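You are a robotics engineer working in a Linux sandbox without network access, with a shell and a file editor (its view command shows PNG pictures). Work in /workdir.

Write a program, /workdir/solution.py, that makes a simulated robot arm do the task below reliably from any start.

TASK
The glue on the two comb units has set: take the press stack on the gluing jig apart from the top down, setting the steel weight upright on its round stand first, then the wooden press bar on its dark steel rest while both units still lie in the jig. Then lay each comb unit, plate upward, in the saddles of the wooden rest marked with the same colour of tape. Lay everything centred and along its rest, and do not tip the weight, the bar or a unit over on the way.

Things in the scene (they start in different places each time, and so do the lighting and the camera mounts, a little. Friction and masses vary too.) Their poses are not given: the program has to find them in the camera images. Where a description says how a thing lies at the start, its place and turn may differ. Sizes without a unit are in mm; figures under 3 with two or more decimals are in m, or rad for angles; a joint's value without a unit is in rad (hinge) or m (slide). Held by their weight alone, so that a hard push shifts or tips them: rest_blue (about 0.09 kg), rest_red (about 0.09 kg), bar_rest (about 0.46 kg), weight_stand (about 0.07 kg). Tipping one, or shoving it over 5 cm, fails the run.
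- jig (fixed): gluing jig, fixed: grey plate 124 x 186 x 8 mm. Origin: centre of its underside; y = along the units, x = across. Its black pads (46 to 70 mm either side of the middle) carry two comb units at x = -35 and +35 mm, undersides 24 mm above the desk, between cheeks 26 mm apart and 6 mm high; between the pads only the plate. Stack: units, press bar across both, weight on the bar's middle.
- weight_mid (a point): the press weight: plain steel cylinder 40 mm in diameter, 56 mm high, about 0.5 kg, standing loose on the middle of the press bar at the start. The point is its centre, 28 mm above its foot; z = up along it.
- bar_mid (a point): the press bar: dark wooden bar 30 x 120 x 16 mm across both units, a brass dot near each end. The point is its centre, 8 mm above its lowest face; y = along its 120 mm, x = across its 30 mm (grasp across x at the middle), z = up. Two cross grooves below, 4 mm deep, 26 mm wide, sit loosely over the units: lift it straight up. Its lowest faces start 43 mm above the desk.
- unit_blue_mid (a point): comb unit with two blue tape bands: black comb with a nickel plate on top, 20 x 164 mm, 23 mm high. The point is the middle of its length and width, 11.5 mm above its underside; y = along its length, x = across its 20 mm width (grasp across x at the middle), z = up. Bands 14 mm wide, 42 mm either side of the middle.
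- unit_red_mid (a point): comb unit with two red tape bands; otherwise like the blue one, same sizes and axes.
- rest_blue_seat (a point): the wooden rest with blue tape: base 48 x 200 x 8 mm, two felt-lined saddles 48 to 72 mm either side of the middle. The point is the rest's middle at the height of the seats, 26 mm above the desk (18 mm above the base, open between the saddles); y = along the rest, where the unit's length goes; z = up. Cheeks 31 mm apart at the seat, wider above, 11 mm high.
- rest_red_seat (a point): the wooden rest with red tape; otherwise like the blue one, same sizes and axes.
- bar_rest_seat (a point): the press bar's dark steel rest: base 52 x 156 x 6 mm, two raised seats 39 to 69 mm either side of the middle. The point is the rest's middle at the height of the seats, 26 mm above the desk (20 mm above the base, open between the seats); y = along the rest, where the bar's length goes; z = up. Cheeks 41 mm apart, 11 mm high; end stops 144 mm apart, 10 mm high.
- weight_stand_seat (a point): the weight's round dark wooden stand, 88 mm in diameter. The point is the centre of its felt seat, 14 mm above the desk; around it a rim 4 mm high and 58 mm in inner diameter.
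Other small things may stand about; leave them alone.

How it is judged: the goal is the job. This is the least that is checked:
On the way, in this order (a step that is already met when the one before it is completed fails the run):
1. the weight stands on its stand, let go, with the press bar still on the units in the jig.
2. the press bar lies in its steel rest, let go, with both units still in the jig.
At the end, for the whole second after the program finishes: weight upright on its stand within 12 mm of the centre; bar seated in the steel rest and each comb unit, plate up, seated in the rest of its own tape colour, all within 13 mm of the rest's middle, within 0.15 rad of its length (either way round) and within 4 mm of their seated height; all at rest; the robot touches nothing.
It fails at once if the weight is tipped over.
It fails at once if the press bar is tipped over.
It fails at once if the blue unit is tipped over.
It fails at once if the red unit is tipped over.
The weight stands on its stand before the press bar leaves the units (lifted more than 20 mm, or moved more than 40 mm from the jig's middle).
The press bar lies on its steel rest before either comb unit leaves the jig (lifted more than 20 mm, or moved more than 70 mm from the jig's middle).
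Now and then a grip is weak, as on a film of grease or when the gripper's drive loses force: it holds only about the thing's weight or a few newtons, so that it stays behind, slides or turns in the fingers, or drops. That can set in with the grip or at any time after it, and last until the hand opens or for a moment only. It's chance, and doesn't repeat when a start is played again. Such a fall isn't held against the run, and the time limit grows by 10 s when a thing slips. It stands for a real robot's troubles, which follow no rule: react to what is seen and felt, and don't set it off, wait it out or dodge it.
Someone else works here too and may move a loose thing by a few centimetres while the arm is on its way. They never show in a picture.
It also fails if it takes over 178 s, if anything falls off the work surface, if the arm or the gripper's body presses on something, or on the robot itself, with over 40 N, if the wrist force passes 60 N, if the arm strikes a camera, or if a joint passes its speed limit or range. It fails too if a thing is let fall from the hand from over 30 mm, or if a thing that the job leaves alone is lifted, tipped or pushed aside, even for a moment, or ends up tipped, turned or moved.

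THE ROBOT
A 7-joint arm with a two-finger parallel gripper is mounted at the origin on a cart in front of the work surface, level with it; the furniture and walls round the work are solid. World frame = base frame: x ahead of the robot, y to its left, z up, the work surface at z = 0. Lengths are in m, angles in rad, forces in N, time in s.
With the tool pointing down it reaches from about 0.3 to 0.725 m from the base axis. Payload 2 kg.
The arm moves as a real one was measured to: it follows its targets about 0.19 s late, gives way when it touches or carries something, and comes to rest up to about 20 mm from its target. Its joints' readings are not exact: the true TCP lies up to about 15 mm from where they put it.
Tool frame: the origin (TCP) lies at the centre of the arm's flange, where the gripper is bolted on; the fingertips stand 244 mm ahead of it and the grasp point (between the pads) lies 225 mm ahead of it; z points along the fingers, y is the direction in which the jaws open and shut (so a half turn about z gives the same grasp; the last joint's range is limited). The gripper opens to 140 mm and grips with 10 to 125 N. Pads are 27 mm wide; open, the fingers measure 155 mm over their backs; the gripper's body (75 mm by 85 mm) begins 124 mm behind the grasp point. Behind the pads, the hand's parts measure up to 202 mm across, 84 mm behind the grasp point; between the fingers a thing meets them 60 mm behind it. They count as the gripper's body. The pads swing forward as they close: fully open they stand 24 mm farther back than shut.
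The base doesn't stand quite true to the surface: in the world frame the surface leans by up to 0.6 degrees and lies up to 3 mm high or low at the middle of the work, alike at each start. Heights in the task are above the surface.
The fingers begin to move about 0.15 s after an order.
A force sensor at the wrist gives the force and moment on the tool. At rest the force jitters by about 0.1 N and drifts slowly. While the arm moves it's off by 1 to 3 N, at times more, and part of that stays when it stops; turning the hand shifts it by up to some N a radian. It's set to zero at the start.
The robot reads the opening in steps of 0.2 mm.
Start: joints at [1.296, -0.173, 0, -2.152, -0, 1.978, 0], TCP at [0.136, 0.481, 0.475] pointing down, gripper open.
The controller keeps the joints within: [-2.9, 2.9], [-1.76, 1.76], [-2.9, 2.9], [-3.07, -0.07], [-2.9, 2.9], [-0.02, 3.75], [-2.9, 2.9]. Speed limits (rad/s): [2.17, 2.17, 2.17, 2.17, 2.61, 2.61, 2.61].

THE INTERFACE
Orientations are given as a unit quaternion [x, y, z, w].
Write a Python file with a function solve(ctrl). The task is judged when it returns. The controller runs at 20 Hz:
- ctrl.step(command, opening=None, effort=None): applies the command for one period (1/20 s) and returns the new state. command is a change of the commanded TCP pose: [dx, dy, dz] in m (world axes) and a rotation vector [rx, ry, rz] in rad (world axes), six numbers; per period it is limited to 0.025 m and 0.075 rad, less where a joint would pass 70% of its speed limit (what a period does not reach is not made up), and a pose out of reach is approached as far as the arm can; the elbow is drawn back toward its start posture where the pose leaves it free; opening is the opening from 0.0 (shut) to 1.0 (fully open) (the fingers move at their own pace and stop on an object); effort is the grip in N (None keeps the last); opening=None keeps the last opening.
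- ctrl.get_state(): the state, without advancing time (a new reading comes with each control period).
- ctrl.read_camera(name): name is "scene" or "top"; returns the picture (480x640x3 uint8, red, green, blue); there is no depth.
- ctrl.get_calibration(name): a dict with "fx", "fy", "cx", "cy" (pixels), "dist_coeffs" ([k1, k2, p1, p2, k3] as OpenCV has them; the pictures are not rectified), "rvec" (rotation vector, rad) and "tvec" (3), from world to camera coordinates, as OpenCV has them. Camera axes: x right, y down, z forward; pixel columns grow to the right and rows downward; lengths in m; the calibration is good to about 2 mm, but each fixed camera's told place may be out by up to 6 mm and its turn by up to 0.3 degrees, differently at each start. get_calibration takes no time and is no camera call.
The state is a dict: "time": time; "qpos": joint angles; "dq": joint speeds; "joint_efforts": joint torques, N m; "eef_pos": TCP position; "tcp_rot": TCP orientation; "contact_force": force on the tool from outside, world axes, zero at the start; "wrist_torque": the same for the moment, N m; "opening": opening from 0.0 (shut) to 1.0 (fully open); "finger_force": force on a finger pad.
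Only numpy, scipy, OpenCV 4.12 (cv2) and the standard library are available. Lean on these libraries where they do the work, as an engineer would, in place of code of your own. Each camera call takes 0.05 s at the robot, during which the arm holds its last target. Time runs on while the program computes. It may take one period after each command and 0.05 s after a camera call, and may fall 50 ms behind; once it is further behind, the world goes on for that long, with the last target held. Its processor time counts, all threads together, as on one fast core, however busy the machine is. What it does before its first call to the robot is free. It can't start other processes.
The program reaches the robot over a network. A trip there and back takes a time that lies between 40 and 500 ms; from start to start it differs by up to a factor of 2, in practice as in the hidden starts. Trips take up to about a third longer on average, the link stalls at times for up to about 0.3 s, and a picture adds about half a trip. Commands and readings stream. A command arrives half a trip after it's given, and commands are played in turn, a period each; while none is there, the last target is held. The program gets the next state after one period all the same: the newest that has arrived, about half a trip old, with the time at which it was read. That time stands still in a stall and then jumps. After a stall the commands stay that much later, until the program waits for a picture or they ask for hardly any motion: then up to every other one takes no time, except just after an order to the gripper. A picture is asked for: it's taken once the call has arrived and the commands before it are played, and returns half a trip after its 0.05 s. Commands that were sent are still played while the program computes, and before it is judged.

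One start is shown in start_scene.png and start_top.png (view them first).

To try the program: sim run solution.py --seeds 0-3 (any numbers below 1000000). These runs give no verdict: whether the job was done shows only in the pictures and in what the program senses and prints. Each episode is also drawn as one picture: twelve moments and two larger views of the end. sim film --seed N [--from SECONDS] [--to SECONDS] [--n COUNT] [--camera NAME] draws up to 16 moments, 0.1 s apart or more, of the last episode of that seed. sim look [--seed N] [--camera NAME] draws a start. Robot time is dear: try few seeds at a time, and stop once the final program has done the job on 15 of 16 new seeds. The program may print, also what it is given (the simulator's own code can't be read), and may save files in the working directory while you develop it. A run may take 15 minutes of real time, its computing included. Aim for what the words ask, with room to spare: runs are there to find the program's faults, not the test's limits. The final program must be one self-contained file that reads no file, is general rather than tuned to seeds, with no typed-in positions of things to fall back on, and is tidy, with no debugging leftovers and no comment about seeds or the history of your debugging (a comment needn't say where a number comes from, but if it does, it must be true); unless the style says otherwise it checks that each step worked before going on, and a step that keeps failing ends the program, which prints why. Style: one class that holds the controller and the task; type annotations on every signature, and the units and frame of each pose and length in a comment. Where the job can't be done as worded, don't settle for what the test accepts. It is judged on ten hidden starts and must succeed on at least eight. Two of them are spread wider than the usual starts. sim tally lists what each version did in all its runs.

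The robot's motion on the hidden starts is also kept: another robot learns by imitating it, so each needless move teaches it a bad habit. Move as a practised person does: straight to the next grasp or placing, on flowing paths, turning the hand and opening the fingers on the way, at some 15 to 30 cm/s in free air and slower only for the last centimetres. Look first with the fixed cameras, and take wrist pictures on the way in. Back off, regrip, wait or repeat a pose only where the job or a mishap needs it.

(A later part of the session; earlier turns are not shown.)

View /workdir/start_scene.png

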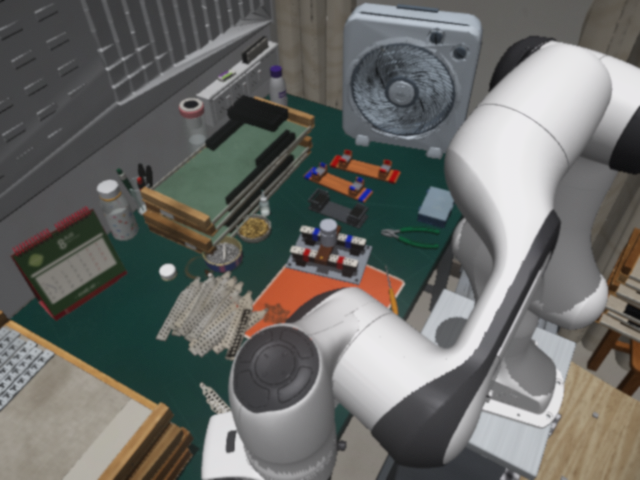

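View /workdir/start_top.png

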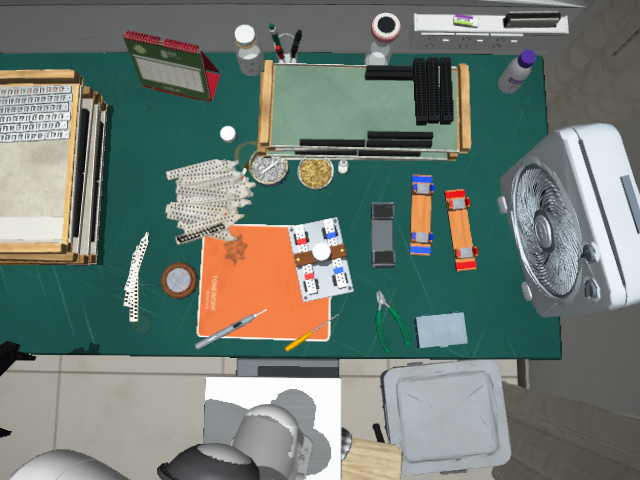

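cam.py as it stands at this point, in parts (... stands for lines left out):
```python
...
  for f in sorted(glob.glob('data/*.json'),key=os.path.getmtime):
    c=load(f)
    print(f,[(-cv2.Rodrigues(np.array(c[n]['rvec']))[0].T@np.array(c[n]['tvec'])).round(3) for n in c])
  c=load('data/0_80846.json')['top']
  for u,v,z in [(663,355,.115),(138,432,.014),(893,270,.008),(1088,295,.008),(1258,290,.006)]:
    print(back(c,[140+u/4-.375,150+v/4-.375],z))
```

```bash
cd /workdir; cat > solution.py <<'E'
"""Take the press stack off the gluing jig and lay every part on its own rest.

Things are found by drawing simple models of them over the camera pictures. A Kalman filter ties the two
cameras and the arm's joint offsets together, from things both cameras see and from the wrist and fingers.

Frames (lengths in m and angles in rad unless a comment says otherwise):
  base   the robot's own frame, in which it reports and is commanded.
  desk   the base frame levelled so that the work surface is z = 0; all planning is done in it.
  thing  origin at the middle of a thing's underside, y along its length, z up.
  hand   origin at the grasp point, x the way the jaws close, z up toward the wrist.
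"""
from __future__ import annotations

from collections import Counter, deque
from typing import Any, Callable

import cv2
import numpy as np
from scipy.optimize import approx_fprime, minimize_scalar
from scipy.spatial.transform import Rotation

cv2.setNumThreads(1)

Array = np.ndarray
Pose = np.ndarray  # 4x4 rigid transform, m; in the desk frame unless a comment says otherwise
Span = tuple[float, float]
Prism = tuple[Array, str]  # lower and upper ring of corners (2, n, 3), m, in the body's frame; material
Body = tuple[list[Prism], Pose]
Camera = dict[str, Any]  # "K", "dist", "blur" (px) and "pose" (of the camera frame)
View = dict[str, Any]  # "name" of the camera, "picture", "joints" (rad), "clear" (1 where the arm is not)
Window = tuple[int, int, int, int]  # left, top, width, height; px

# ------------------------------------------------------------------------------------------- geometry


def rigid(position: Array | tuple = (0, 0, 0), turn: Array | tuple = (0, 0, 0)) -> Pose:
    """The pose with the given origin (m) and rotation vector (rad)."""
    pose = np.eye(4)
    pose[:3, :3] = cv2.Rodrigues(np.array(turn, float))[0]
    pose[:3, 3] = position
    return pose


def apply(pose: Pose, points: Array | tuple) -> Array:
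    """Points (m) of a pose's own frame, expressed in the frame that the pose is given in."""
    return np.asarray(points) @ pose[:3, :3].T + pose[:3, 3]


def between(start: Pose, end: Pose) -> Array:
    """Shift (m) and rotation vector (rad) from one pose to another, along the axes they are given in."""
    return np.r_[end[:3, 3] - start[:3, 3], Rotation.from_matrix(end[:3, :3] @ start[:3, :3].T).as_rotvec()]


def moved_by(pose: Pose, change: Array) -> Pose:
    """A pose after a change as `between` gives it."""
    result = rigid(turn=change[3:]) @ pose
    result[:3, 3] = pose[:3, 3] + change[:3]
    return result


def apart(one: Pose, other: Pose) -> float:
    """How far (m) two poses of a thing differ, a turn counting as the shift it makes at 60 mm."""
    change = between(one, other)
    return float(np.linalg.norm(change[:3]) + 0.06 * np.linalg.norm(change[3:]))


def yaw_of(pose: Pose) -> float:
    """Heading (rad) of a pose's x axis about the vertical."""
    return float(np.arctan2(pose[1, 0], pose[0, 0]))


def ease(times: Array, start: float, duration: float) -> Array:
    """A smooth rise from 0 to 1 over the given stretch of time (s)."""
    share = np.clip((times - start) / max(duration, 1e-3), 0, 1)
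    return share * share * (3 - 2 * share)


# --------------------------------------------------------------------------------------------- shapes

COLOURS = {  # RGB of a lit upper face
    "wood": (200, 130, 68), "walnut": (110, 65, 40), "felt": (162, 165, 174), "brass": (225, 185, 75),
    "red": (215, 30, 28), "blue": (40, 72, 215), "nickel": (235, 232, 224), "steel": (215, 217, 218),
    "plate": (168, 174, 177), "dark steel": (92, 96, 101), "black": (44, 44, 44), "white": (230, 230, 228),
}
MATERIALS = list(COLOURS)


def box(x: Span, y: Span, z: Span, material: str) -> Prism:
    """A box between the given bounds (mm, the body's frame)."""
    outline = [(x[0], y[0]), (x[1], y[0]), (x[1], y[1]), (x[0], y[1])]
    return np.array([[(*corner, height) for corner in outline] for height in z]) / 1000, material


def disc(radius: float, z: Span, material: str, y: float = 0.0) -> Prism:
    """An upright cylinder that stands on the y axis (mm, the body's frame)."""
    angles = np.linspace(0, 2 * np.pi, 24, endpoint=False)
    outline = np.c_[radius * np.cos(angles), y + radius * np.sin(angles)]
    return np.array([[(*corner, height) for corner in outline] for height in z]) / 1000, material


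def wedge(lower_x: Span, upper_x: Span, half_width: float, z: Span) -> Prism:
    """A black gripper part whose bounds in x change from its lower to its upper end (mm, hand frame)."""
    lower, upper = (box(x, (-half_width, half_width), z, "black")[0] for x in (lower_x, upper_x))
    return np.array([lower[0], upper[1]]), "black"


def mirrored(prisms: list[Prism], axes: str) -> list[Prism]:
    """The prisms followed by their mirror images along each of the named axes."""
    for axis in axes:
        flip = np.where(np.arange(3) == "xy".index(axis), -1, 1)
        prisms = prisms + [(corners * flip, material) for corners, material in prisms]
    return prisms


def unit_shape(tape: str) -> list[Prism]:
    """A comb unit with bands of the given colour (mm, thing frame)."""
    pieces = [((0, 35), "black", "nickel"), ((35, 49), tape, tape), ((49, 82), "black", "nickel")]
    return mirrored([box((-10, 10), y, z, material) for y, comb, plate in pieces
                     for z, material in (((0, 21), comb), ((21, 23), plate))], "y")


def rest_shape(tape: str) -> list[Prism]:
    """A wooden rest with tape of the given colour (mm, thing frame)."""
    cheek = [box((15.5, 23.5), (48, 72), (26, 34), "wood"), box((17, 25), (52.5, 67.5), (31, 37), tape)]
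    end = [box((-24, 24), (80.5, 95.5), (8, 8.3), tape), box((-23, 23), (48, 72), (8, 25), "wood"),
           box((-15, 15), (48, 72), (25, 26), "felt")]
    return [box((-24, 24), (-100, 100), (0, 8), "wood")] + mirrored(end + mirrored(cheek, "x"), "y")


def finger_shape(gap: float) -> list[Prism]:
    """Pad, knuckle and links (mm, hand frame) of one finger and then the other, `gap` (m) apart."""
    x = 500 * gap
    tip = -19 + 100 * (1 - np.cos(np.arcsin(x / 100 - 0.049)))  # the pads swing on 100 mm links
    return mirrored([box((x, x + 7.5), (-13.5, 13.5), (tip, tip + 65), "black"),
                     wedge((x, x + 1), (x, x + 31), 12, (tip + 52, tip + 77)),
                     wedge((x + 7, x + 25), (6, 54 + 0.3 * x), 15, (tip + 67, 150))], "x")


SHAPES = {  # mm, thing frame
    "jig": [box((-62, 62), (-93, 93), (0, 8), "plate")] + mirrored(
        [box((18, 52), (46, 70), (8, 24), "black"), box((18, 22), (46, 70), (24, 30), "black"),
         box((48, 52), (46, 70), (24, 30), "black")], "xy"),
    "blue unit": unit_shape("blue"),
    "red unit": unit_shape("red"),
    "bar": [box((-15, 15), (-60, 60), (4, 16), "walnut"), box((-15, 15), (-22, 22), (0, 4), "walnut")] + mirrored(
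        [box((-15, 15), (48, 60), (0, 4), "walnut"), disc(3.5, (16, 16.5), "brass", 52)], "y"),
    "weight": [disc(20, (0, 56), "steel")],
    "stand": [disc(43.5, (0, 15), "walnut"), disc(28.5, (15, 16), "felt")],
    "bar rest": [box((-26, 26), (-78, 78), (0, 6), "dark steel")] + mirrored(
        [box((-26, 26), (39, 69), (6, 25), "dark steel"), box((-19.5, 19.5), (40, 68.5), (25, 26), "black"),
         box((-25, 25), (72, 76), (25, 36), "dark steel")]
        + mirrored([box((20.5, 26.5), (44, 68), (26, 37), "dark steel")], "x"), "y"),
    "blue rest": rest_shape("blue"),
    "red rest": rest_shape("red"),
}
# Half width, half length and height of each thing, m.
SIZES = {name: np.max([corners.max((0, 1)) for corners, _ in shape], 0) for name, shape in SHAPES.items()}
ROUND = ("weight", "stand")

# How the stack is built, m, in the jig's thing frame; half a turn of the jig swaps the colours.
STACK = {"jig": rigid(), "blue unit": rigid((-0.035, 0, 0.024)), "red unit": rigid((0.035, 0, 0.024)),
         "bar": rigid((0, 0, 0.043), (0, 0, np.pi / 2)), "weight": rigid((0, 0, 0.059))}
STACK_SHAPE = [(apply(pose, corners), material) for name, pose in STACK.items() for corners, material in SHAPES[name]]

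REST_OF = {"weight": "stand", "bar": "bar rest", "blue unit": "blue rest", "red unit": "red rest"}
SEAT = {"stand": 0.014, "bar rest": 0.026, "blue rest": 0.026, "red rest": 0.026}  # m above the desk
GRIP_HEIGHT = {"weight": 0.040, "bar": 0.010, "blue unit": 0.013, "red unit": 0.013}  # m above the underside
LOAD = {"weight": 4.9, "bar": 0.4, "blue unit": 0.8, "red unit": 0.8}  # N, roughly

# ---------------------------------------------------------------------------------------------- robot

PERIOD = 0.05  # s
STROKE = 0.14  # m between the open jaws
FINGERTIP = 0.019  # m beyond the grasp point
# Modified Denavit-Hartenberg table: length (m), offset (m) and twist (rad) of each link.
LINKS = [(0, 0.333, 0), (0, 0, -np.pi / 2), (0, 0.316, np.pi / 2), (0.0825, 0, np.pi / 2),
         (-0.0825, 0.384, -np.pi / 2), (0, 0, np.pi / 2), (0.088, 0, np.pi / 2)]
FLANGE = rigid((0, 0, 0.107))  # in the frame of link 7
HAND = rigid((0, 0, 0.225), (np.pi, 0, 0)) @ rigid(turn=(0, 0, np.pi / 2))  # in the flange's frame
CAP = rigid((0.0869, 0.0752, 0.0005), (-np.pi / 2, 0, 0)) @ rigid(turn=(0, 0.15, 0))  # in the frame of link 6
CAP_SHAPE = [disc(36.8, (-1.5, -0.5), "white"), disc(35.2, (-0.4, 0), "dark steel")]  # the disc on top of the wrist
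# Balls that, joined in this order, enclose the arm: link index, centre (m, that link's frame), radius (m).
ARM_BALLS = [(0, (0, 0, -0.3), 0.11), (1, (0, 0, 0), 0.13), (2, (0, 0, -0.08), 0.08), (3, (0, 0, 0), 0.12),
             (4, (0, 0, -0.26), 0.07), (4, (0, 0.07, -0.12), 0.045), (4, (0, 0.07, 0), 0.06),
             (4, (0, 0, 0), 0.06), (6, (0, 0, -0.04), 0.06), (6, (0.04, 0.04, 0.08), 0.06), (6, (0, 0, 0.18), 0.05)]

# The servo, as fitted to logged motion: springs at the joints (N m/rad) and at the flange (N/m, N m/rad),
# and the torque (N m) that each joint needs to move backward and forward.
JOINT_SPRINGS = np.diag([40.0, 30, 50, 25, 35, 25, 10])
FLANGE_SPRINGS = np.diag([400.0, 400, 400, 15, 15, 15])
FRICTION = np.array([[-1.25, -2.0, -0.6, -0.4, -0.92, -0.9, -0.51], [0.35, 0.25, 1.0, 1.45, 0.54, 0.48, 0.51]])
LAG = 10  # periods from a command to the reading that shows its effect

# The errors that the filter estimates, with their expected values and standard deviations: joint offsets
# (rad); shift (m) and turn (rad) of each camera in its own frame; height (m) and lean (rad) of the base.
JOINTS, CAMERAS, LEVEL = slice(0, 7), {"top": slice(7, 13), "scene": slice(13, 19)}, slice(19, 22)
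EXPECTED_ERRORS = np.r_[1.7, 7.4, 3.0, -9.0, 6.2, -0.5, 0.0, np.zeros(12), -1.7, -8.3, -0.9] / 1000
ERROR_SPREAD = np.r_[np.full(7, 4.0), np.tile([3.5, 3.5, 3.5, 3, 3, 3], 2), 2, 3, 3] / 1000
BLUR = {"top": 0.6, "scene": 1.1}  # px


def link_frames(joints: Array) -> Array:
    """Poses of the seven links (m, base frame) at the given joint angles (rad)."""
    frames = [np.eye(4)]
    for (length, offset, twist), angle in zip(LINKS, joints):
        c, s, ct, st = np.cos(angle), np.sin(angle), np.cos(twist), np.sin(twist)
        frames.append(frames[-1] @ np.array([[c, -s, 0, length], [s * ct, c * ct, -st, -st * offset],
                                             [s * st, c * st, ct, ct * offset], [0, 0, 0, 1]]))
    return np.array(frames[1:])


def flange_at(joints: Array) -> tuple[Pose, Array]:
    """The flange's pose (m, base frame) and its Jacobian at the given joint angles (rad)."""
    frames = link_frames(joints)
    flange, axes = frames[6] @ FLANGE, frames[:, :3, 2]
    return flange, np.c_[np.cross(axes, flange[:3, 3] - frames[:, :3, 3]), axes].T


def base_pose(errors: Array) -> Pose:
    """The base frame in the desk frame."""
    height, roll, pitch = errors[LEVEL]
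    return rigid((0, 0, height), (roll, pitch, 0))


def true_frames(errors: Array, joints: Array) -> Array:
    """Where the links really are (m, desk frame) when the joints read as given (rad)."""
    return base_pose(errors) @ link_frames(joints + errors[JOINTS])


def true_hand(errors: Array, joints: Array) -> Pose:
    """Where the hand really is (m, desk frame) when the joints read as given (rad)."""
    return true_frames(errors, joints)[6] @ FLANGE @ HAND


def true_cap(errors: Array, joints: Array) -> Pose:
    """Where the wrist cap really is (m, desk frame) when the joints read as given (rad)."""
    return true_frames(errors, joints)[5] @ CAP


# --------------------------------------------------------------------------------------------- vision

OVERSAMPLE = 4
OWN = 2 * len(MATERIALS) + 1  # face labels from here up belong to the body being looked for
# Expected RGB of each face label; sides catch less light than tops.
FACE_COLOURS = np.float32([(0, 0, 0)] + 2 * [np.multiply(rgb, lit) for rgb in COLOURS.values() for lit in (0.45, 1)])


def project(camera: Camera, points: Array) -> Array:
    """Pixels of points (m, desk frame)."""
    local = (np.reshape(points, (-1, 3)) - camera["pose"][:3, 3]) @ camera["pose"][:3, :3]
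    return cv2.projectPoints(local, np.zeros(3), np.zeros(3), camera["K"], camera["dist"])[0].reshape(-1, 2)


def back_project(camera: Camera, pixels: Array, height: float) -> Array:
    """The points (m, desk frame) at a given height (m) that are seen at the given pixels."""
    flat = cv2.undistortPoints(np.reshape(pixels, (-1, 1, 2)), camera["K"], camera["dist"])[:, 0]
    rays = np.c_[flat, np.ones(len(flat))] @ camera["pose"][:3, :3].T
    eye = camera["pose"][:3, 3]
    return eye + rays * ((height - eye[2]) / rays[:, 2:])


def marks_of(name: str, pose: Pose) -> Array:
    """Two points (m, desk frame) on a thing's centre line, at half its height, that stand for its pose."""
    return apply(pose, [(0, y, SIZES[name][2] / 2) for y in (-0.06, 0.06)])


def reseen(name: str, pose: Pose, camera: Camera, other: Camera, height: float) -> Pose:
    """The upright pose at the given height (m) that looks to `other` as `pose` does to `camera`."""
    tail, head = back_project(other, project(camera, marks_of(name, pose)), height + SIZES[name][2] / 2)
    return rigid((*(tail + head)[:2] / 2, height), (0, 0, np.arctan2(tail[0] - head[0], head[1] - tail[1])))


def corners_of(body: Body) -> Array:
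    """All corners of a body (m, desk frame)."""
    return apply(body[1], np.concatenate([corners.reshape(-1, 3) for corners, _ in body[0]]))


def cover(mask: Array, camera: Camera, body: Body, value: int, margin: int) -> None:
    """Set a mask to `value` over a body's outline and a margin (px) round it."""
    for prism in body[0]:
        outline = cv2.convexHull(np.int32(np.round(project(camera, corners_of(([prism], body[1]))))))
        cv2.fillConvexPoly(mask, outline, value)
        cv2.polylines(mask, [outline], True, value, 2 * margin)


def window_round(camera: Camera, body: Body, margin: int) -> Window:
    """The body's bounding box in the picture, with a margin (px)."""
    pixels = project(camera, corners_of(body))
    low, high = np.floor(pixels.min(0)) - margin, np.ceil(pixels.max(0)) + margin
    return int(low[0]), int(low[1]), int(high[0] - low[0]), int(high[1] - low[1])


def crop(picture: Array, window: Window) -> Array:
    """A window of a picture as floats, zero beyond the picture's border."""
    shift = np.array([[1.0, 0, -window[0]], [0, 1.0, -window[1]]])
    return cv2.warpAffine(picture, shift, window[2:], flags=cv2.INTER_NEAREST).astype(np.float32)


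def polygons_of(camera: Camera, body: Body, window: Window, first_label: int) -> list[tuple]:
    """For each prism that may show in the window: rank in the painting order, outline, upper face, label."""
    points = corners_of(body)
    pixels = project(camera, points) - window[:2]
    if np.any(pixels.max(0) < 0) or np.any(pixels.min(0) > window[2:]):
        return []
    pixels = np.int32(np.round(16 * (OVERSAMPLE * (pixels + 0.5) - 0.5)))
    ranks = points[:, 2] - 0.01 * np.linalg.norm(points[:, :2] - camera["pose"][:2, 3], axis=1)
    polygons, start = [], 0
    for corners, material in body[0]:
        middle, end = start + corners.shape[1], start + 2 * corners.shape[1]
        polygons.append((ranks[start:middle].mean(), cv2.convexHull(pixels[start:end]), pixels[middle:end],
                         first_label + 2 * MATERIALS.index(material)))
        start = end
    return polygons


def paint(polygons: list[tuple], window: Window) -> Array:
    """An oversampled picture of face labels: one for each material's sides, the next for its top."""
    labels = np.zeros((window[3] * OVERSAMPLE, window[2] * OVERSAMPLE), np.uint8)
    for _, outline, top, label in sorted(polygons, key=lambda polygon: polygon[0]):
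        cv2.fillConvexPoly(labels, outline, label, shift=4)
        cv2.fillConvexPoly(labels, top, label + 1, shift=4)
    return labels


def shrunk(image: Array, factor: int) -> Array:
    """An image averaged down by a whole factor."""
    return cv2.resize(image, None, fx=1 / factor, fy=1 / factor, interpolation=cv2.INTER_AREA)


def coverage(labels: Array, wanted: list[int], blur: float) -> Array:
    """The share of each pixel, under a blur (px), that each wanted label covers: (rows, columns, labels)."""
    shares = [np.float32(shrunk(cv2.inRange(labels, label, label), OVERSAMPLE)) for label in wanted]
    return np.dstack([cv2.GaussianBlur(share, (0, 0), blur) for share in shares]) / 255


def local_mean(values: Array, weights: Array, sigma: float) -> Array:
    """Weighted Gaussian mean (sigma in px) round each pixel."""
    total = cv2.GaussianBlur(weights, (0, 0), sigma) + 1e-6
    if values.ndim == 3:
        weights, total = weights[..., None], total[..., None]
    return cv2.GaussianBlur(values * weights, (0, 0), sigma) / total


def align(camera: Camera, view: View, shape: list[Prism], start: Pose, freedoms: Array,
          others: list[Body]) -> tuple[Pose, float]:
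    """Refine a pose by drawing the body among the others and comparing that with the picture.

    Each row of `freedoms` is a way the body may move: shift (m) and turn (rad) in its own frame, sized to
    move it by about 1 mm. Face colours and shadows are estimated along the way. Returns the pose and the
    share of the contrast round the body that the drawing explains.
    """
    window = window_round(camera, (shape, start), 10)
    sharp, usable = crop(view["picture"], window), crop(view["clear"], window)
    fixed = [polygon for body in others for polygon in polygons_of(camera, body, window, 1)]

    def pose_at(amounts: Array) -> Pose:
        return start @ rigid(*np.split(amounts @ freedoms, 2))

    def draw(amounts: Array) -> Array:
        return paint(fixed + polygons_of(camera, (shape, pose_at(amounts)), window, OWN), window)

    offsets, nudges, light = np.zeros(len(freedoms)), np.eye(len(freedoms)), np.ones_like(usable)
    for rough in (True, False):  # a blurred pass that pulls in from afar, then a sharp one
        seen = cv2.GaussianBlur(sharp, (0, 0), 1.3) if rough else sharp
        blur = np.hypot(camera["blur"], 1.3 * rough)
        trust, slopes = np.ones_like(usable), []
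        for _ in range(6):
            labels = draw(offsets)
            faces = np.flatnonzero(cv2.calcHist([labels], [0], None, [2 * OWN - 1], [1, 2 * OWN])) + 1
            shares = coverage(labels, [0, *faces.tolist()], blur)
            own = shares[..., 1:][..., faces >= OWN].sum(2)
            if np.count_nonzero(own * usable > 0.5) < 30:
                return start, 0.0
            region = (cv2.dilate(own, np.ones((3, 3))) > 0.1) * usable
            inside = region > 0

            # Explain the picture as lit faces in front of the continued surroundings.
            bare = cv2.erode(shares[..., 0], np.ones((7, 7) if rough else (3, 3))) > (0.5 if rough else 0.8)
            backdrop = local_mean(sharp, bare * usable, 3.0 if rough else 2.0)
            front = seen - shares[..., :1] * backdrop
            lit = shares[inside][:, 1:] * light[inside][:, None]
            weighted = lit.T * trust[inside]
            palette = FACE_COLOURS.copy()
            palette[faces] = np.linalg.solve(weighted @ lit + np.eye(len(faces)),
                                             weighted @ front[inside] + FACE_COLOURS[faces])
            drawn = shares[..., 1:] @ palette[faces]
            light = np.clip(local_mean((front * drawn).sum(2) + 300, region, 4.0)
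                            / (local_mean((drawn * drawn).sum(2) + 300, region, 4.0) + 1e-6), 0.3, 2.0)
            error = (front - drawn * light[..., None])[inside]
            misfit = (error ** 2).sum(1)
            trust[inside] = 1 / (1 + misfit / (6 * np.median(misfit) + 100))

            # One Gauss-Newton step on the pose.
            if not slopes:
                sloped = [0, *faces.tolist()]
                slopes = [(coverage(draw(offsets + nudge), sloped, blur)
                           - coverage(draw(offsets - nudge), sloped, blur)) / 2 for nudge in nudges]
            root = np.sqrt(trust[inside])[:, None]
            jacobian = np.array([(slope[inside][:, :1] * backdrop[inside]
                                  + slope[inside] @ palette[sloped] * light[inside][:, None]) * root
                                 for slope in slopes]).reshape(len(slopes), -1)
            step = np.linalg.solve(jacobian @ jacobian.T + nudges, jacobian @ (error * root).ravel())
            offsets = offsets + np.clip(1.3 * step, -4, 4)
            if np.abs(step).max() < (0.3 if rough else 0.08):
                break
    contrast = ((seen - local_mean(seen, region, 4.0))[inside] ** 2).sum()
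    return pose_at(offsets), float(1 - misfit.sum() / contrast)


# Freedoms for `align`: shifts (m) and turns (rad) in the body's frame.
STEPS = np.diag([0.001, 0.001, 0.001, 1 / 60, 1 / 60, 1 / 60])
SLIDING, SLIDING_AND_TURNING, SLIPPING = STEPS[[0, 1]], STEPS[[0, 1, 5]], STEPS[[1, 2, 3]]


def tones(rgb: Array) -> Array:
    """Colour features in which a shadow counts for little: chromaticity and a faint log brightness."""
    total = rgb.sum(-1, keepdims=True) + 45
    return np.concatenate([(rgb + 15) / total / 0.075, np.log(total) / 0.7], -1).astype(np.float32)


def search(camera: Camera, view: View, shape: list[Prism], poses: list[Pose], reach: int) -> Pose:
    """The best of the given poses, each of which may be slid over the desk by up to `reach` px.

    A place scores by how well each material's colour fills its drawn area and stops at its edges.
    """
    shrink = 2 if reach > 50 else 1
    left, top, width, height = window_round(camera, ([(corners_of((shape, pose)), "") for pose in poses], rigid()), 6)
    window = (left, top, width // 2 * 2, height // 2 * 2)
    area = (left - reach, top - reach, window[2] + 2 * reach, window[3] + 2 * reach)
    seen, usable = tones(shrunk(crop(view["picture"], area), shrink)), shrunk(crop(view["clear"], area), shrink)
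    tops = sorted({OWN + 2 * MATERIALS.index(material) + 1 for _, material in shape if material != "brass"})
    likeness = [np.exp(-0.5 * ((seen - tones(FACE_COLOURS[label])) ** 2).sum(2)) * usable for label in tops]
    found = []
    for pose in poses:
        shares = coverage(paint(polygons_of(camera, (shape, pose), window, OWN), window), tops, camera["blur"])
        scores = []
        for index, like in enumerate(likeness):
            if shares[..., index].sum() > 20:
                share = shrunk(shares[..., index], shrink)
                kernel = share - cv2.GaussianBlur(share, (0, 0), 3.0 / shrink)
                scores.append(cv2.matchTemplate(like, kernel, cv2.TM_CCORR) / (share * kernel).sum())
        _, best, _, spot = cv2.minMaxLoc(np.prod(np.maximum(scores, 0.02), axis=0))
        centre = corners_of((shape, pose)).mean(0)
        place = back_project(camera, project(camera, centre) + np.array(spot) * shrink - reach, centre[2])[0]
        found.append((best ** (1 / len(scores)), rigid(place - centre) @ pose))
    return max(found, key=lambda entry: entry[0])[1]


def turned(pose: Pose, angles: Array) -> list[Pose]:
    """The pose turned about its own z axis by each angle (rad)."""
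    return [pose @ rigid(turn=(0, 0, angle)) for angle in angles]


# ----------------------------------------------------------------------------------------------- task

SPEED, ACCELERATION, TURN_RATE = 0.30, 0.7, 1.2  # peaks: m/s, m/s^2, rad/s
CLEARANCE = 0.022  # m kept above whatever the hand passes over
CLUTTER = 0.022  # m, allowed for the flat things that lie about the desk
GRIP_FORCE = 50.0  # N
GOOD_FIT = 0.35  # share of the contrast that a drawing must explain to be believed
TRIES = 5


def travel_time(distance: float, angle: float = 0.0) -> float:
    """Time (s) for an eased move over a distance (m) and an angle (rad)."""
    return max(1.5 * distance / SPEED, np.sqrt(6 * distance / ACCELERATION), 1.5 * angle / TURN_RATE, np.sqrt(angle))


class PressStackTask:
    """The controller, what is known about the scene, and the steps of the job."""

    def __init__(self, ctrl: Any) -> None:
        self.ctrl = ctrl
        self.state: dict[str, Any] = ctrl.get_state()
        self.told = {name: self._told_camera(name) for name in CAMERAS}
        self.errors, self.covariance = EXPECTED_ERRORS.copy(), np.diag(ERROR_SPREAD ** 2)
        self.things: dict[str, Pose] = {}  # m, desk frame, as the top camera sees them
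        self.matched: set[str] = set()  # things already used to tie the cameras together
        self.adrift: set[str] = set()  # things whose height is only a guess
        self.placed: list[str] = []
        self.held: str | None = None
        self.in_hand = rigid()  # the held thing, m, hand frame

        flange = flange_at(self.state["qpos"])[0]
        self.sent = flange  # the flange as commanded, m, base frame
        self.steered = flange  # the same without the allowance for friction and load
        self.aim = flange @ HAND  # where the joint readings should put the hand, m, base frame
        self.trim = np.zeros(6)  # feedback correction to the aim: m and rad, base axes
        self.give = np.zeros(6)  # allowance for friction and load at the flange: m and rad, base axes
        self.heading = np.full(7, 0.5)  # each joint's way of moving, from 0 (backward) to 1 (forward)
        self.history = deque([(self.aim, self.trim)] * (LAG + 4), maxlen=LAG + 4)
        self.forces: deque[float] = deque([0.0], maxlen=6)  # latest upward wrist forces, N
        self.load = 0.0  # N

    # ---- the job

    def run(self) -> None:
        """Move the four things in order, redoing whichever step is found not to have worked."""
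        self._survey()
        rests = (self.things["blue rest"][:2, 3] + self.things["red rest"][:2, 3]) / 2
        units = sorted(("blue unit", "red unit"), key=lambda name: np.linalg.norm(self.things[name][:2, 3] - rests))
        order, failures = ["weight", "bar", *units], Counter()
        while len(self.placed) < len(order):
            name = next(name for name in order if name not in self.placed)
            trouble = self._pick(name) or self._place(name)
            if not trouble and len(self.placed) == len(order):
                trouble = self._finish()
            if trouble:
                print(f"{self.state['time']:.1f} s: {trouble}")
                failures[name] += 1
                if failures[name] == TRIES:
                    raise RuntimeError(f"the step with the {name} keeps failing: {trouble}")

    def _pick(self, name: str) -> str | None:
        """Grasp a thing; returns what went wrong, if anything."""
        if name in self.adrift:
            self._hunt(name)
        width = 2 * SIZES[name][0]
        self._travel(self._grasp_pose(name), gap=width + (0.040 if name == "weight" else 0.032))
        if not self.placed:
            self._calibrate_hand(self._look("top", settle=0.2))
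        view = self._look("scene")
        if not self.placed:
            self._calibrate_hand(view)
        if not self._update(view, name):
            self.adrift.add(name)
            return f"the {name} is not where it was"
        self.adrift.discard(name)

        if not self._reach_down(self._grasp_pose(name)):
            self.adrift.add(name)
            return f"the fingers met something on the way down to the {name}"
        view = self._work_jaws(0.0)
        self._calibrate_hand(view)
        trouble = self._review(view)
        if not trouble and abs(self._gap() - width) > 0.004:
            self.adrift.add(name)
            trouble = f"the jaws closed to {1000 * self._gap():.0f} mm on the {name}"
        if trouble:
            self._work_jaws(width + 0.030)
            return trouble

        # The jaws centre the thing and square it up; along the pads it stays where it was.
        offset = apply(np.linalg.inv(self._hand()), self.things.pop(name)[:3, 3])
        self.held, self.in_hand = name, rigid((0, offset[1], offset[2]))
        self.load = LOAD[name]
        return None

    def _place(self, name: str) -> str | None:
        """Carry the held thing to its rest and set it down; returns what went wrong, if anything."""
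        rest, origin = REST_OF[name], self._hand() @ self.in_hand
        rise = SIZES[name][2] - GRIP_HEIGHT[name] + FINGERTIP + 0.006  # a thing that stays behind is cleared
        for attempt in range(TRIES):
            if not self._travel(self._seat_pose(name), rise=rise):
                return self._note_loss(origin)
            view = self._look("scene", settle=0.1)
            if not self._holding():
                return self._note_loss(origin)
            self._check_hold(view)
            if not self._update(view, rest, afresh=attempt > 0):
                self.adrift.add(rest)
                self._hunt(rest)
                self.adrift.discard(rest)
            else:
                excess = self._set_down(self._seat_pose(name))
                if not self._holding():
                    return self._note_loss(origin)
                if abs(excess) < 0.006:
                    self._release()
                    return None
                print(f"{self.state['time']:.1f} s: the {name} stopped {1000 * excess:.0f} mm above its seat")
            rise = 0.0
        raise RuntimeError(f"the {name} will not seat in the {rest}")

    def _release(self) -> None:
        """Stop pressing on the held thing and open the jaws."""
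        name, hand = self.held, self._hand()
        pose = hand @ self.in_hand
        self.things[name] = rigid((*pose[:2, 3], SEAT[REST_OF[name]]), (0, 0, yaw_of(pose)))
        self.held, self.load = None, 0.0
        self.placed.append(name)
        self.aim[2, 3] = self._reported_hand()[2, 3]
        self._calibrate_hand(self._work_jaws(2 * SIZES[name][0] + 0.028))

    def _note_loss(self, origin: Pose) -> str:
        """Take note that the held thing is gone, and of where to look for it; `origin` is where it lay."""
        name, hand = self.held, self._hand()
        self.held, self.load = None, 0.0
        self.things[name] = origin if name in ROUND else rigid(origin[:3, 3], (0, 0, yaw_of(origin)))
        if np.linalg.norm(hand[:2, 3] - origin[:2, 3]) > 0.03:
            self.things[name] = rigid((*hand[:2, 3], 0), (0, 0, yaw_of(hand)))
            self.adrift.add(name)
        return f"the {name} slipped out of the fingers"

    def _finish(self) -> str | None:
        """Lift the hand clear and check the result; returns what is wrong, if anything."""
        self._travel(self._goal(), rise=0.09, stay_high=True)
        return self._review(self._look("scene"))

    def _grasp_pose(self, name: str) -> Pose:
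        """The hand's pose (m, desk frame) for gripping a thing across its middle."""
        pose = self.things[name]
        height = max(pose[2, 3] + GRIP_HEIGHT[name], FINGERTIP + 0.005)
        yaw = yaw_of(self.things["bar" if name == "weight" else name])
        return self._handiest(rigid((*pose[:2, 3], height), (0, 0, yaw)), rigid())

    def _seat_pose(self, name: str) -> Pose:
        """The hand's pose (m, desk frame) that seats the held thing."""
        rest = self.things[REST_OF[name]]
        yaw = yaw_of(self._goal() if name in ROUND else rest)
        return self._handiest(rigid((*rest[:2, 3], SEAT[REST_OF[name]]), (0, 0, yaw)), np.linalg.inv(self.in_hand))

    def _handiest(self, pose: Pose, offset: Pose) -> Pose:
        """The hand pose `pose @ offset`, or the same with `pose` half turned if that suits the wrist better."""
        def cost(hand: Pose) -> float:
            turn = between(self._goal(), hand)[5]
            swing = np.arctan2(hand[1, 3], hand[0, 3]) - np.arctan2(*self._hand()[1::-1, 3])
            wrist = self.state["qpos"][6] + swing - between(self._hand(), self._goal())[5] - turn
            return abs(turn) + 0.5 * abs(wrist) + 10 * (abs(wrist) > 2.5)
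        return min((option @ offset for option in turned(pose, np.array([0, np.pi]))), key=cost)

    # ---- seeing

    def _told_camera(self, name: str) -> Camera:
        """A camera as the robot describes it (m, base frame)."""
        told = self.ctrl.get_calibration(name)
        return {"K": np.array([[told["fx"], 0, told["cx"]], [0, told["fy"], told["cy"]], [0, 0, 1.0]]),
                "dist": np.array(told["dist_coeffs"], float), "blur": BLUR[name],
                "pose": np.linalg.inv(rigid(told["tvec"], told["rvec"]))}

    def _camera(self, name: str, errors: Array | None = None) -> Camera:
        """A camera (m, desk frame) under the given errors, by default the estimated ones."""
        errors = self.errors if errors is None else errors
        told = self.told[name]
        return {**told, "pose": base_pose(errors) @ told["pose"] @ rigid(*np.split(errors[CAMERAS[name]], 2))}

    def _look(self, name: str, settle: float = 0.0) -> View:
        """Take a picture, after `settle` s for the arm to catch up, and mark where the arm hides the desk."""
        for _ in range(round(settle / PERIOD)):
            self._step(self._goal())
        picture = np.ascontiguousarray(self.ctrl.read_camera(name))
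        self.state = self.ctrl.get_state()
        self.history.extend([self.history[-1]] * (LAG - 2))
        camera, frames = self._camera(name), true_frames(self.errors, self.state["qpos"])

        clear = np.ones(picture.shape[:2], np.uint8)
        centres = np.array([apply(frames[link], centre) for link, centre, _ in ARM_BALLS])
        depths = (centres - camera["pose"][:3, 3]) @ camera["pose"][:3, 2]
        radii = camera["K"][0, 0] * np.array([radius for *_, radius in ARM_BALLS]) / np.maximum(depths, 0.1)
        rims = np.int32(project(camera, centres)[:, None] + radii[:, None, None] * disc(1000, (0, 0), "")[0][0, :, :2])
        for pair in zip(rims, rims[1:]):
            cv2.fillConvexPoly(clear, cv2.convexHull(np.concatenate(pair)), 0)
        fingers, hand = finger_shape(self._gap()), self._hand()
        if self.held:  # the farther pad is behind the held thing
            del fingers[3 if apply(np.linalg.inv(hand), camera["pose"][:3, 3])[0] > 0 else 0]
        cover(clear, camera, (fingers, hand), 0, 2)
        return {"name": name, "picture": picture, "joints": self.state["qpos"], "clear": clear}

    def _bodies(self, without: str | None = None) -> list[Body]:
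        """Every known thing but the named one."""
        poses = {**self.things, self.held: self._hand() @ self.in_hand} if self.held else self.things
        return [(SHAPES[name], pose) for name, pose in poses.items() if name != without]

    def _in_sight(self, view: View, name: str) -> float:
        """The share of a thing that the arm leaves in view."""
        outline = np.zeros_like(view["clear"])
        cover(outline, self._camera(view["name"]), (SHAPES[name], self.things[name]), 1, 1)
        return float((outline & view["clear"]).sum() / max(outline.sum(), 1))

    def _locate(self, view: View, name: str, reach: int = 0, twist: float = 0.4) -> tuple[Pose, float]:
        """A thing's pose and fit; it is looked for up to `reach` px and `twist` rad from where it was."""
        camera, shape, starts = self._camera(view["name"]), SHAPES[name], [self.things[name]]
        if reach:
            angles = np.zeros(1) if name in ROUND else np.arange(-twist, twist + 0.01, 0.133)
            found = search(camera, view, shape, turned(starts[0], angles), reach)
            if apart(found, starts[0]) > 0.006:
                starts.append(found)
        freedoms = SLIDING if name in ROUND else SLIDING_AND_TURNING
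        fits = [align(camera, view, shape, start, freedoms, self._bodies(name)) for start in starts]
        return fits[-1] if fits[-1][1] > fits[0][1] + 0.03 else fits[0]

    def _survey(self) -> None:
        """Find everything in the top picture, and tie the scene camera to it."""
        top, scene = self._look("top"), self._look("scene")
        camera = self._camera("top")
        middle = rigid(back_project(camera, camera["K"][:2, 2], 0.0)[0])
        for name in ("jig", *SEAT):
            shape = STACK_SHAPE if name == "jig" else SHAPES[name]
            angles = np.radians(np.arange(0, 1 if name in ROUND else 360 if name == "jig" else 180, 10))
            start = search(camera, top, shape, turned(middle, angles), 220)
            self.things[name], fit = align(camera, top, shape, start, SLIDING_AND_TURNING[:3 - (name in ROUND)], [])
            if fit < GOOD_FIT:
                raise RuntimeError(f"the {name} is not to be seen")
        jig = self.things["jig"]
        self.things.update({name: jig @ pose for name, pose in STACK.items()})
        for name in (*REST_OF, "jig"):
            self.things[name], _ = self._locate(top, name, reach=0 if name == "jig" else 6, twist=0.0)
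        for name in ("red rest", "blue rest", "weight", "red unit", "blue unit"):
            if self._in_sight(scene, name) > 0.7:
                self._match(name, *self._locate(scene, name, reach=0 if self.matched else 12, twist=0.0))

    def _update(self, view: View, name: str, afresh: bool = False) -> bool:
        """Check in the scene picture that a thing is where it was, or follow it; False if it is not found."""
        pose, fit = self._locate(view, name, reach=30)
        if fit < GOOD_FIT:
            return False
        if name in self.adrift:  # its height is where the two cameras' lines of sight meet
            top, scene = self._camera("top"), self._camera("scene")

            def at(height: float) -> Pose:
                return reseen(name, self.things[name], top, top, height)

            def miss(height: float) -> float:
                return float(np.linalg.norm(between(at(height), reseen(name, pose, scene, scene, height))[:2]))
            self.things[name] = at(minimize_scalar(miss, bounds=(0, 0.07), options={"xatol": 2e-4}).x)
        elif afresh or apart(pose, self.things[name]) > 0.006:
            self.things[name] = pose
            self.matched.add(name)
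        elif name in SEAT:
            self._match(name, pose, fit)
        return True

    def _hunt(self, name: str) -> None:
        """Swing the arm out of the top camera's way and search widely for a thing."""
        spot = self.things[name][:3, 3]
        bearing = np.arctan2(spot[1], spot[0])
        bearing += 0.6 if bearing < 0.2 else -0.8  # rad about the base
        self._travel(rigid((0.45 * np.cos(bearing), 0.45 * np.sin(bearing), 0.15), (0, 0, yaw_of(self._goal()))))
        view, camera = self._look("top", settle=0.1), self._camera("top")
        pose, fit = self._locate(view, name, reach=50, twist=np.pi / 2)
        if fit < GOOD_FIT:
            raise RuntimeError(f"the {name} is not to be seen upright anywhere near where it was")
        self.things[name] = pose
        if name in REST_OF:  # guess that it lies on whatever is under it
            height = min(self._tallest(pose[None, :3, 3], SIZES[name][0], without=name)[0], 0.059)
            self.things[name] = reseen(name, pose, camera, camera, height)
            self.things[name], _ = self._locate(view, name)

    def _check_hold(self, view: View) -> None:
        """See whether the held thing has slid or swung between the pads."""
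        name, camera, hand = self.held, self._camera("scene"), self._hand()
        shape, others = SHAPES[name], self._bodies(name)
        pose, fit = align(camera, view, shape, hand @ self.in_hand, SLIPPING, others)
        if fit < 0.7 or apart(pose, hand @ self.in_hand) > 0.005:
            for swing in (-0.4, -0.2, 0.0, 0.2, 0.4):
                start = hand @ rigid(turn=(swing, 0, 0)) @ rigid((0, 0, -0.008)) @ self.in_hand
                other, other_fit = align(camera, view, shape, start, SLIPPING, others)
                if other_fit > fit + 0.03:
                    pose, fit = other, other_fit
        if fit > GOOD_FIT and apart(pose, hand @ self.in_hand) > 0.005:
            print(f"{self.state['time']:.1f} s: the {name} has shifted in the fingers")
            self.in_hand = np.linalg.inv(hand) @ pose

    def _review(self, view: View) -> str | None:
        """Check what was put down and is in sight; returns what is not seated, which is then due again."""
        for name in self.placed[::-1]:
            rest = REST_OF[name]
            if min(self._in_sight(view, name), self._in_sight(view, rest)) < 0.6:
                continue
            (pose, fit), (rest_pose, rest_fit) = self._locate(view, name, 20), self._locate(view, rest)
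            if fit < GOOD_FIT:
                self.placed.remove(name)
                self.adrift.add(name)
                return f"the {name} is not on the {rest}"
            self.things[name] = pose
            if rest_fit < GOOD_FIT or apart(rest_pose, self.things[rest]) > 0.006:
                rest_pose, rest_fit = self._locate(view, rest, 20)
            across, along, _ = apply(np.linalg.inv(rest_pose), pose[:3, 3])
            skew = abs(np.sin(yaw_of(pose) - yaw_of(rest_pose)))
            askew = np.hypot(across, along) > 0.011 or (name not in ROUND and (abs(across) > 0.008 or skew > 0.12))
            if rest_fit > GOOD_FIT and askew:
                self.things[rest] = rest_pose
                self.placed.remove(name)
                self.adrift.add(name)
                return f"the {name} lies askew on the {rest}"
            break
        return None

    # ---- calibrating

    def _learn(self, residual: Callable[[Array], Array], sigma: float) -> None:
        """Kalman update with a measurement, given as its misfit (px) under given errors; outliers are dropped."""
        misfit, slope = residual(self.errors), approx_fprime(self.errors, residual, 1e-5)
        spread = slope @ self.covariance @ slope.T + sigma ** 2 * np.eye(len(misfit))
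        if misfit @ np.linalg.solve(spread, misfit) > 16:
            return
        gain, before = np.linalg.solve(spread, slope @ self.covariance).T, self._camera("top")
        self.errors = self.errors - gain @ misfit
        self.covariance = self.covariance - gain @ slope @ self.covariance
        after = self._camera("top")
        self.things = {name: reseen(name, pose, before, after, pose[2, 3]) for name, pose in self.things.items()}

    def _match(self, name: str, pose: Pose, fit: float) -> None:
        """Learn, once for each thing, from the pose in which the scene camera sees it."""
        if fit < 0.6 or name in self.matched:
            return
        self.matched.add(name)
        top, known = self._camera("top"), self.things[name]
        seen = project(self._camera("scene"), marks_of(name, pose))

        def residual(errors: Array) -> Array:
            marks = marks_of(name, reseen(name, known, top, self._camera("top", errors), known[2, 3]))
            misses = project(self._camera("scene", errors), marks) - seen
            return misses.mean(0) if name in ROUND else misses.ravel()
        self._learn(residual, 0.35)

    def _calibrate_hand(self, view: View) -> None:
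        """Learn from where the wrist cap and, in the scene picture, the open fingers are seen."""
        name, joints = view["name"], view["joints"]
        everywhere = {**view, "clear": np.ones_like(view["clear"])}
        parts = [(true_cap, CAP_SHAPE, everywhere, [], 0.5)]
        if name == "scene":
            parts.append((true_hand, finger_shape(self._gap()), everywhere, self._bodies(), 0.6))
        for pose_of, shape, part_view, others, sigma in parts:
            camera, pose = self._camera(name), pose_of(self.errors, joints)
            if pose_of is true_hand:  # only the ends of the fingers are modelled closely
                part_view = {**view, "clear": np.zeros_like(view["clear"])}
                cover(part_view["clear"], camera, (shape[0:2] + shape[3:5], pose), 1, 6)
            sideways = np.c_[camera["pose"][:3, :2].T @ pose[:3, :3] / 1000, np.zeros((2, 3))]
            fitted, fit = align(camera, part_view, shape, pose, sideways, others)
            if apart(fitted, pose) > 0.004:
                fitted, fit = align(camera, part_view, shape, fitted, sideways, others)
            if fit > 0.5:
                seen = project(camera, fitted[:3, 3])[0]
                self._learn(lambda errors: project(self._camera(name, errors),
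                                                   pose_of(errors, joints)[:3, 3])[0] - seen, sigma)

    # ---- moving

    def _hand(self) -> Pose:
        """Where the hand is (m, desk frame)."""
        return true_hand(self.errors, self.state["qpos"])

    def _reported_hand(self) -> Pose:
        """Where the joint readings put the hand (m, base frame)."""
        return link_frames(self.state["qpos"])[6] @ FLANGE @ HAND

    def _goal(self) -> Pose:
        """Where the hand is being sent (m, desk frame)."""
        return self._hand() @ np.linalg.inv(self._reported_hand()) @ self.aim

    def _gap(self) -> float:
        """The distance between the pads (m)."""
        return STROKE * self.state["opening"]

    def _holding(self) -> bool:
        """Whether the held thing still keeps the jaws apart."""
        return self._gap() > 2 * SIZES[self.held][0] - 0.006

    def _step(self, goal: Pose, gap: float | None = None, trim: bool = True) -> None:
        """Steer the hand toward a pose (m, desk frame) for one period, and the jaws toward a gap (m)."""
        joints, reported = self.state["qpos"], self._reported_hand()
        self.aim = reported @ np.linalg.inv(self._hand()) @ goal
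        if trim:  # along axes that have come to rest, take out what error the pending trim will not
            (earlier, _), (aimed, trimmed) = self.history[0], self.history[-LAG]
            moving = np.abs(between(earlier, self.history[-LAG + 2][0])) / np.repeat([0.0015, 0.01], 3)
            error = between(reported, aimed) - (self.trim - trimmed)
            limit = np.repeat([0.02, 0.06], 3)
            self.trim = np.clip(self.trim + np.repeat([0.2, 0.1], 3) * error / (1 + moving ** 4), -limit, limit)
        self.history.append((self.aim, self.trim))

        # The arm is springy, so lead it by as much as friction and the load will hold it back.
        steered = moved_by(self.aim, self.trim) @ np.linalg.inv(HAND)
        flange, jacobian = flange_at(joints)
        _, jacobian = flange_at(joints + np.linalg.pinv(jacobian) @ between(flange, steered))
        elbow = np.linalg.svd(jacobian)[2][-1]
        motion = (np.linalg.pinv(jacobian) @ between(self.steered, steered)
                  - 0.7 * PERIOD * joints[2] * elbow[2] * elbow)  # the controller draws joint 3 back to zero
        self.heading = np.clip(self.heading + motion / 0.004, 0.05, 0.95)
        torque = FRICTION[0] + self.heading * (FRICTION[1] - FRICTION[0]) + self.load * jacobian[2]
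        give = jacobian @ np.linalg.solve(JOINT_SPRINGS + jacobian.T @ FLANGE_SPRINGS @ jacobian, torque)
        self.steered, self.give = steered, self.give + 0.5 * (give - self.give)

        command = between(self.sent, moved_by(steered, self.give))
        command /= max(1.0, np.linalg.norm(command[:3]) / 0.022, np.linalg.norm(command[3:]) / 0.07)
        self.sent = moved_by(self.sent, command)
        self.state = self.ctrl.step(command, None if gap is None else gap / STROKE, GRIP_FORCE)
        self.forces.append(self.state["contact_force"][2])

    def _tallest(self, points: Array, radius: float, without: str | None = None) -> Array:
        """Height (m) of the tallest thing within `radius` (m) of each point (m, desk frame), seen from above."""
        heights = np.zeros(len(points))
        for name, pose in self.things.items():
            outside = np.maximum(np.abs(apply(np.linalg.inv(pose), points)[:, :2]) - SIZES[name][:2], 0)
            if name != without:
                heights = np.maximum(heights, (np.linalg.norm(outside, axis=1) < radius) * (pose[2, 3] + SIZES[name][2]))
        return heights

    def _travel(self, goal: Pose, gap: float | None = None, rise: float = 0.0, stay_high: bool = False) -> bool:
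        """Move in one arc to just above a hand pose (m, desk frame); False if the held thing is lost.

        The hand first rises by at least `rise` (m), and the jaws go to `gap` (m) once it is up.
        """
        start = self._goal()
        change = between(start, goal)
        hang, radius = FINGERTIP, 0.06  # m: how far the hand and its load reach down and sideways
        if self.held:
            hang = max(hang, -corners_of((SHAPES[self.held], self.in_hand))[:, 2].min())
            radius = max(0.04, SIZES[self.held][1] + 0.01)
        across = travel_time(np.linalg.norm(change[:2]), np.linalg.norm(change[3:]))
        moments = np.linspace(0, across, 30)
        route = start[:3, 3] + ease(moments, 0, across)[:, None] * change[:3]
        floor = np.maximum(self._tallest(route, radius), CLUTTER) + CLEARANCE + hang
        peak = max(floor.max(), start[2, 3] + rise, goal[2, 3])
        end = peak if stay_high else max(floor[-1], goal[2, 3])

        up = travel_time(peak - start[2, 3])
        set_off = 0.65 * up
        sink_at = max(up, set_off + moments[floor > end + 1e-4].max(initial=0))
        down = max(travel_time(peak - end), set_off + across - sink_at)
        times = PERIOD * np.arange(1, np.ceil((sink_at + down) / PERIOD) + 1)
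        heights = (peak - start[2, 3]) * ease(times, 0, up) - (peak - end) * ease(times, sink_at, down)
        for time, share, height in zip(times, ease(times, set_off, across), heights):
            self._step(moved_by(start, np.r_[share * change[:2], height, share * change[3:]]), gap if time > up else None)
            if self.held and not self._holding():
                return False
        return True

    def _descent(self, goal: Pose) -> list[Pose]:
        """Hand poses (m, desk frame), a period apart, that line up over a pose and go gently down to it."""
        start = self._goal()
        change = between(start, goal)
        across = max(travel_time(np.linalg.norm(change[:2]), np.linalg.norm(change[3:])), 0.2)
        down = 2.0 * travel_time(abs(change[2]))
        sink_at = max(0.0, across - 0.3 * down)
        times = PERIOD * np.arange(1, np.ceil((sink_at + down) / PERIOD) + 1)
        return [moved_by(start, change * np.r_[share, share, sunk, share, share, share])
                for share, sunk in zip(ease(times, 0, across), ease(times, sink_at, down))]

    def _push(self, baseline: float) -> float:
        """The upward force (N) on the hand, beyond `baseline`, that the last two readings agree on."""
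        return min(self.forces[-1], self.forces[-2]) - baseline

    def _reach_down(self, goal: Pose) -> bool:
        """Lower the open hand to a pose (m, desk frame); False if it meets something first."""
        baseline = self.state["contact_force"][2]
        for pose in self._descent(goal) + [goal] * 2:
            self._step(pose)
            if self._push(baseline) > 6.0:
                return False
        return True

    def _set_down(self, goal: Pose) -> float:
        """Lower the held thing until it is borne; returns how far (m) the hand then is above the goal."""
        baseline = self.state["contact_force"][2]
        poses = self._descent(rigid((0, 0, -0.002)) @ goal)
        poses += [rigid((0, 0, -0.002 - depth)) @ goal for depth in np.arange(0.0008, 0.016, 0.0008)]
        for pose in poses:
            self._step(pose, trim=self._hand()[2, 3] > goal[2, 3] + 0.008)
            excess = self._hand()[2, 3] - goal[2, 3]
            if not self._holding() or self._push(baseline) > (1.8 if excess < 0.005 else 5.0) + 0.3 * self.load:
                break
        return excess

    def _work_jaws(self, gap: float) -> View:
        """Send the jaws to a gap (m); returns the top picture taken while they move."""
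        for _ in range(3):
            self._step(self._goal(), gap, trim=False)
        view = self._look("top")
        for _ in range(20):
            if self._gap() > gap - 0.004 if gap else self.state["finger_force"] > 0.5 * GRIP_FORCE:
                break
            self._step(self._goal(), trim=False)
        return view


def solve(ctrl: Any) -> None:
    """Do the job, or say why it cannot be done."""
    try:
        PressStackTask(ctrl).run()
        print("Done: the weight, the bar and both units are on their rests.")
    except RuntimeError as reason:
        print(f"Stopped: {reason}")
E
cat > bench.py <<'E'
import numpy as np,pickle,sys,json
import solution as S, kin
from plot import plot
np.set_printoptions(precision=1,suppress=True,linewidth=200)
class Fake:
    def __init__(s,h):
        s.q=np.array([1.296,-.171,0,-2.152,0,1.978,0]);s.qc=s.q.copy();s.v=np.zeros(7);s.h=h;s.queue=[];s.t=0;s.hist=[];s.load=0;s.cal=json.load(open('data/0_80846.json'));s.T=S.flange_at(s.q)[0];s.rec();s.log=[]
    def rec(s): s.hist.append(dict(time=s.t,qpos=s.q.copy(),dq=s.v.copy(),contact_force=np.zeros(3),opening=.3,finger_force=50))
    def get_state(s): return s.hist[max(0,len(s.hist)-1-s.h)]
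    def get_calibration(s,n): return s.cal[n]
    def tick(s):
        if s.queue and s.queue[0][0]<=s.t+1e-6:
            s.T=S.moved_by(s.T,s.queue.pop(0)[1])
            F,J=S.flange_at(s.qc);n=np.linalg.svd(J)[2][-1];s.qc=s.qc-.035*s.qc[2]*n[2]*n
            for _ in range(2):
                F,J=S.flange_at(s.qc);s.qc=s.qc+np.linalg.pinv(J)@S.between(F,s.T)
        J=S.flange_at(s.q)[1];M=kin.dyn(s.q)[0];K=S.JOINT_SPRINGS+J.T@S.FLANGE_SPRINGS@J;D=np.diag([5,6,5,5,3,2,1.])+J.T@np.diag([37,37,37,2,2,2.])@J
        dt=.0125;A=M/dt+D;Ai=np.linalg.inv(A);f=np.zeros(7)
        for _ in range(4):
            v=Ai@(M@s.v/dt+K@(s.qc-s.q)-s.load*J[2]-f)
            for _ in range(8):
                for j in range(7):
                    fn=np.clip(f[j]+v[j]/Ai[j,j],*(S.FRICTION[:,j]*FS[j]));v-=Ai[:,j]*(fn-f[j]);f[j]=fn
            s.v=v;s.q=s.q+v*dt
        s.t+=.05;s.rec();s.log.append(S.true_hand(S.EXPECTED_ERRORS,s.q)[:3,3])
    def step(s,c,o=None,e=None):
        s.queue.append((s.t+s.h*.05,np.array(c)));s.tick();return s.get_state()
    def read_camera(s,n):
        for _ in range(3*s.h+1):s.tick()
        return np.zeros((480,640,3),np.uint8)
FS=np.array([1.15,.9,1,1.1,.9,1.1,1])
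def trial(h,seed,verbose=False):
    r=np.random.default_rng(seed);c=Fake(h);t=S.PressStackTask(c);out=[]
    jig=np.array([.46,-.03])+r.uniform(-.04,.04,2);y=r.uniform(-.25,.25)
    R=lambda yy:(np.array([.52,yy])+r.uniform(-.04,.04,2),r.uniform(-.2,.2)+np.pi/2)
    rs=[R(v) for v in r.permutation([-.2,-.31,-.42])]
    seq=[(jig,y+np.pi,.099,0),(np.array([.43,.25]),y+np.pi,.054,5.3),(jig,y+np.pi,.053,0),(*rs[0],.036,.4),(jig-[0,.035],y+np.pi/2,.037,0),(*rs[1],.039,1),(jig+[0,.035],y+np.pi/2,.037,0),(*rs[2],.039,1)]
    for p,yaw,z,load in seq:
        c.load=load;t.load=min(load,4.9);g=S.rigid((*p,z),(0,0,yaw))
        t._travel(S.rigid((0,0,.045))@g,rise=.05*(len(out)>0));t._look('scene',.1 if load else 0)
        for _ in range(3):c.tick()
        e0=S.between(g,S.true_hand(t.errors,c.q));mid=None
        for pose in t._descent(g)+[g]*2:
            t._step(pose);e=S.between(g,S.true_hand(t.errors,c.q))
            if mid is None and e[2]<.012:mid=e
        t._work_jaws(0);e=S.between(g,S.true_hand(t.errors,c.q));out.append(np.r_[e0[:2],mid[[0,1,5]],e]*1e3)
    if verbose: print(np.array(out),c.t);plot(np.arange(len(c.log))*.05,[(n,np.array(c.log)[:,i]) for i,n in enumerate('xyz')]+[('v',np.linalg.norm(np.diff(c.log,axis=0,prepend=c.log[:1]),axis=1)*20)])
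    return out
if __name__=='__main__':
    trial(2,0,True)
    for h in (1,2,4):
        o=np.concatenate([trial(h,s) for s in range(3)]);print(h,'rms',np.sqrt((o**2).mean(0)),'max',abs(o).max(0))
E
export OMP_NUM_THREADS=1 OPENBLAS_NUM_THREADS=1; time python3 bench.py
```

```text
[[-1.5  1.3 -0.6  0.4 -1.2 -0.2 -0.9  0.2 -3.   3.2 -1. ]
 [-1.7 -1.1  0.4 -2.3 -1.2  0.3 -0.9  0.8 -2.2  1.6  2.1]
 [-3.5 -0.2 -0.4  0.  -0.7 -0.3  0.   0.  -0.2  2.4 -1.3]
 [-1.8 -0.5  0.1 -0.9  1.  -0.2 -0.4 -0.3  1.4  3.   0.2]
 [-0.6  1.5 -0.1 -0.5 -5.  -0.3 -0.6 -1.   1.7  1.7 -0.9]
 [-1.  -1.7 -1.  -0.4 -0.2 -0.2  0.2  0.6 -0.8  3.5  1.7]
 [-0.4  2.5 -0.  -1.6  2.7 -0.2 -0.7 -0.9 -0.3  2.2  3.4]
 [-1.1  1.   0.   0.2 -2.6 -0.   0.2 -0.1  1.   2.8 -0.4]] 36.150000000000084
1 rms [2.7 3.  0.5 1.7 2.9 0.4 0.8 1.  1.5 2.5 1.6] max [5.4 4.6 1.  3.1 5.9 0.6 1.8 2.1 3.4 3.6 2.8]
2 rms [1.7 1.1 0.4 1.  2.3 0.3 0.6 0.7 1.6 2.6 2. ] max [4.  2.5 1.  2.3 5.  0.6 1.1 1.2 3.5 3.5 4.9]
4 rms [1.2 1.7 0.6 1.5 2.2 0.2 0.8 1.  1.6 2.8 2.3] max [2.7 3.6 1.8 3.1 3.5 0.5 1.5 2.1 2.9 3.5 3.8]

real	0m22.762s
user	0m22.301s
sys	0m0.158s
```

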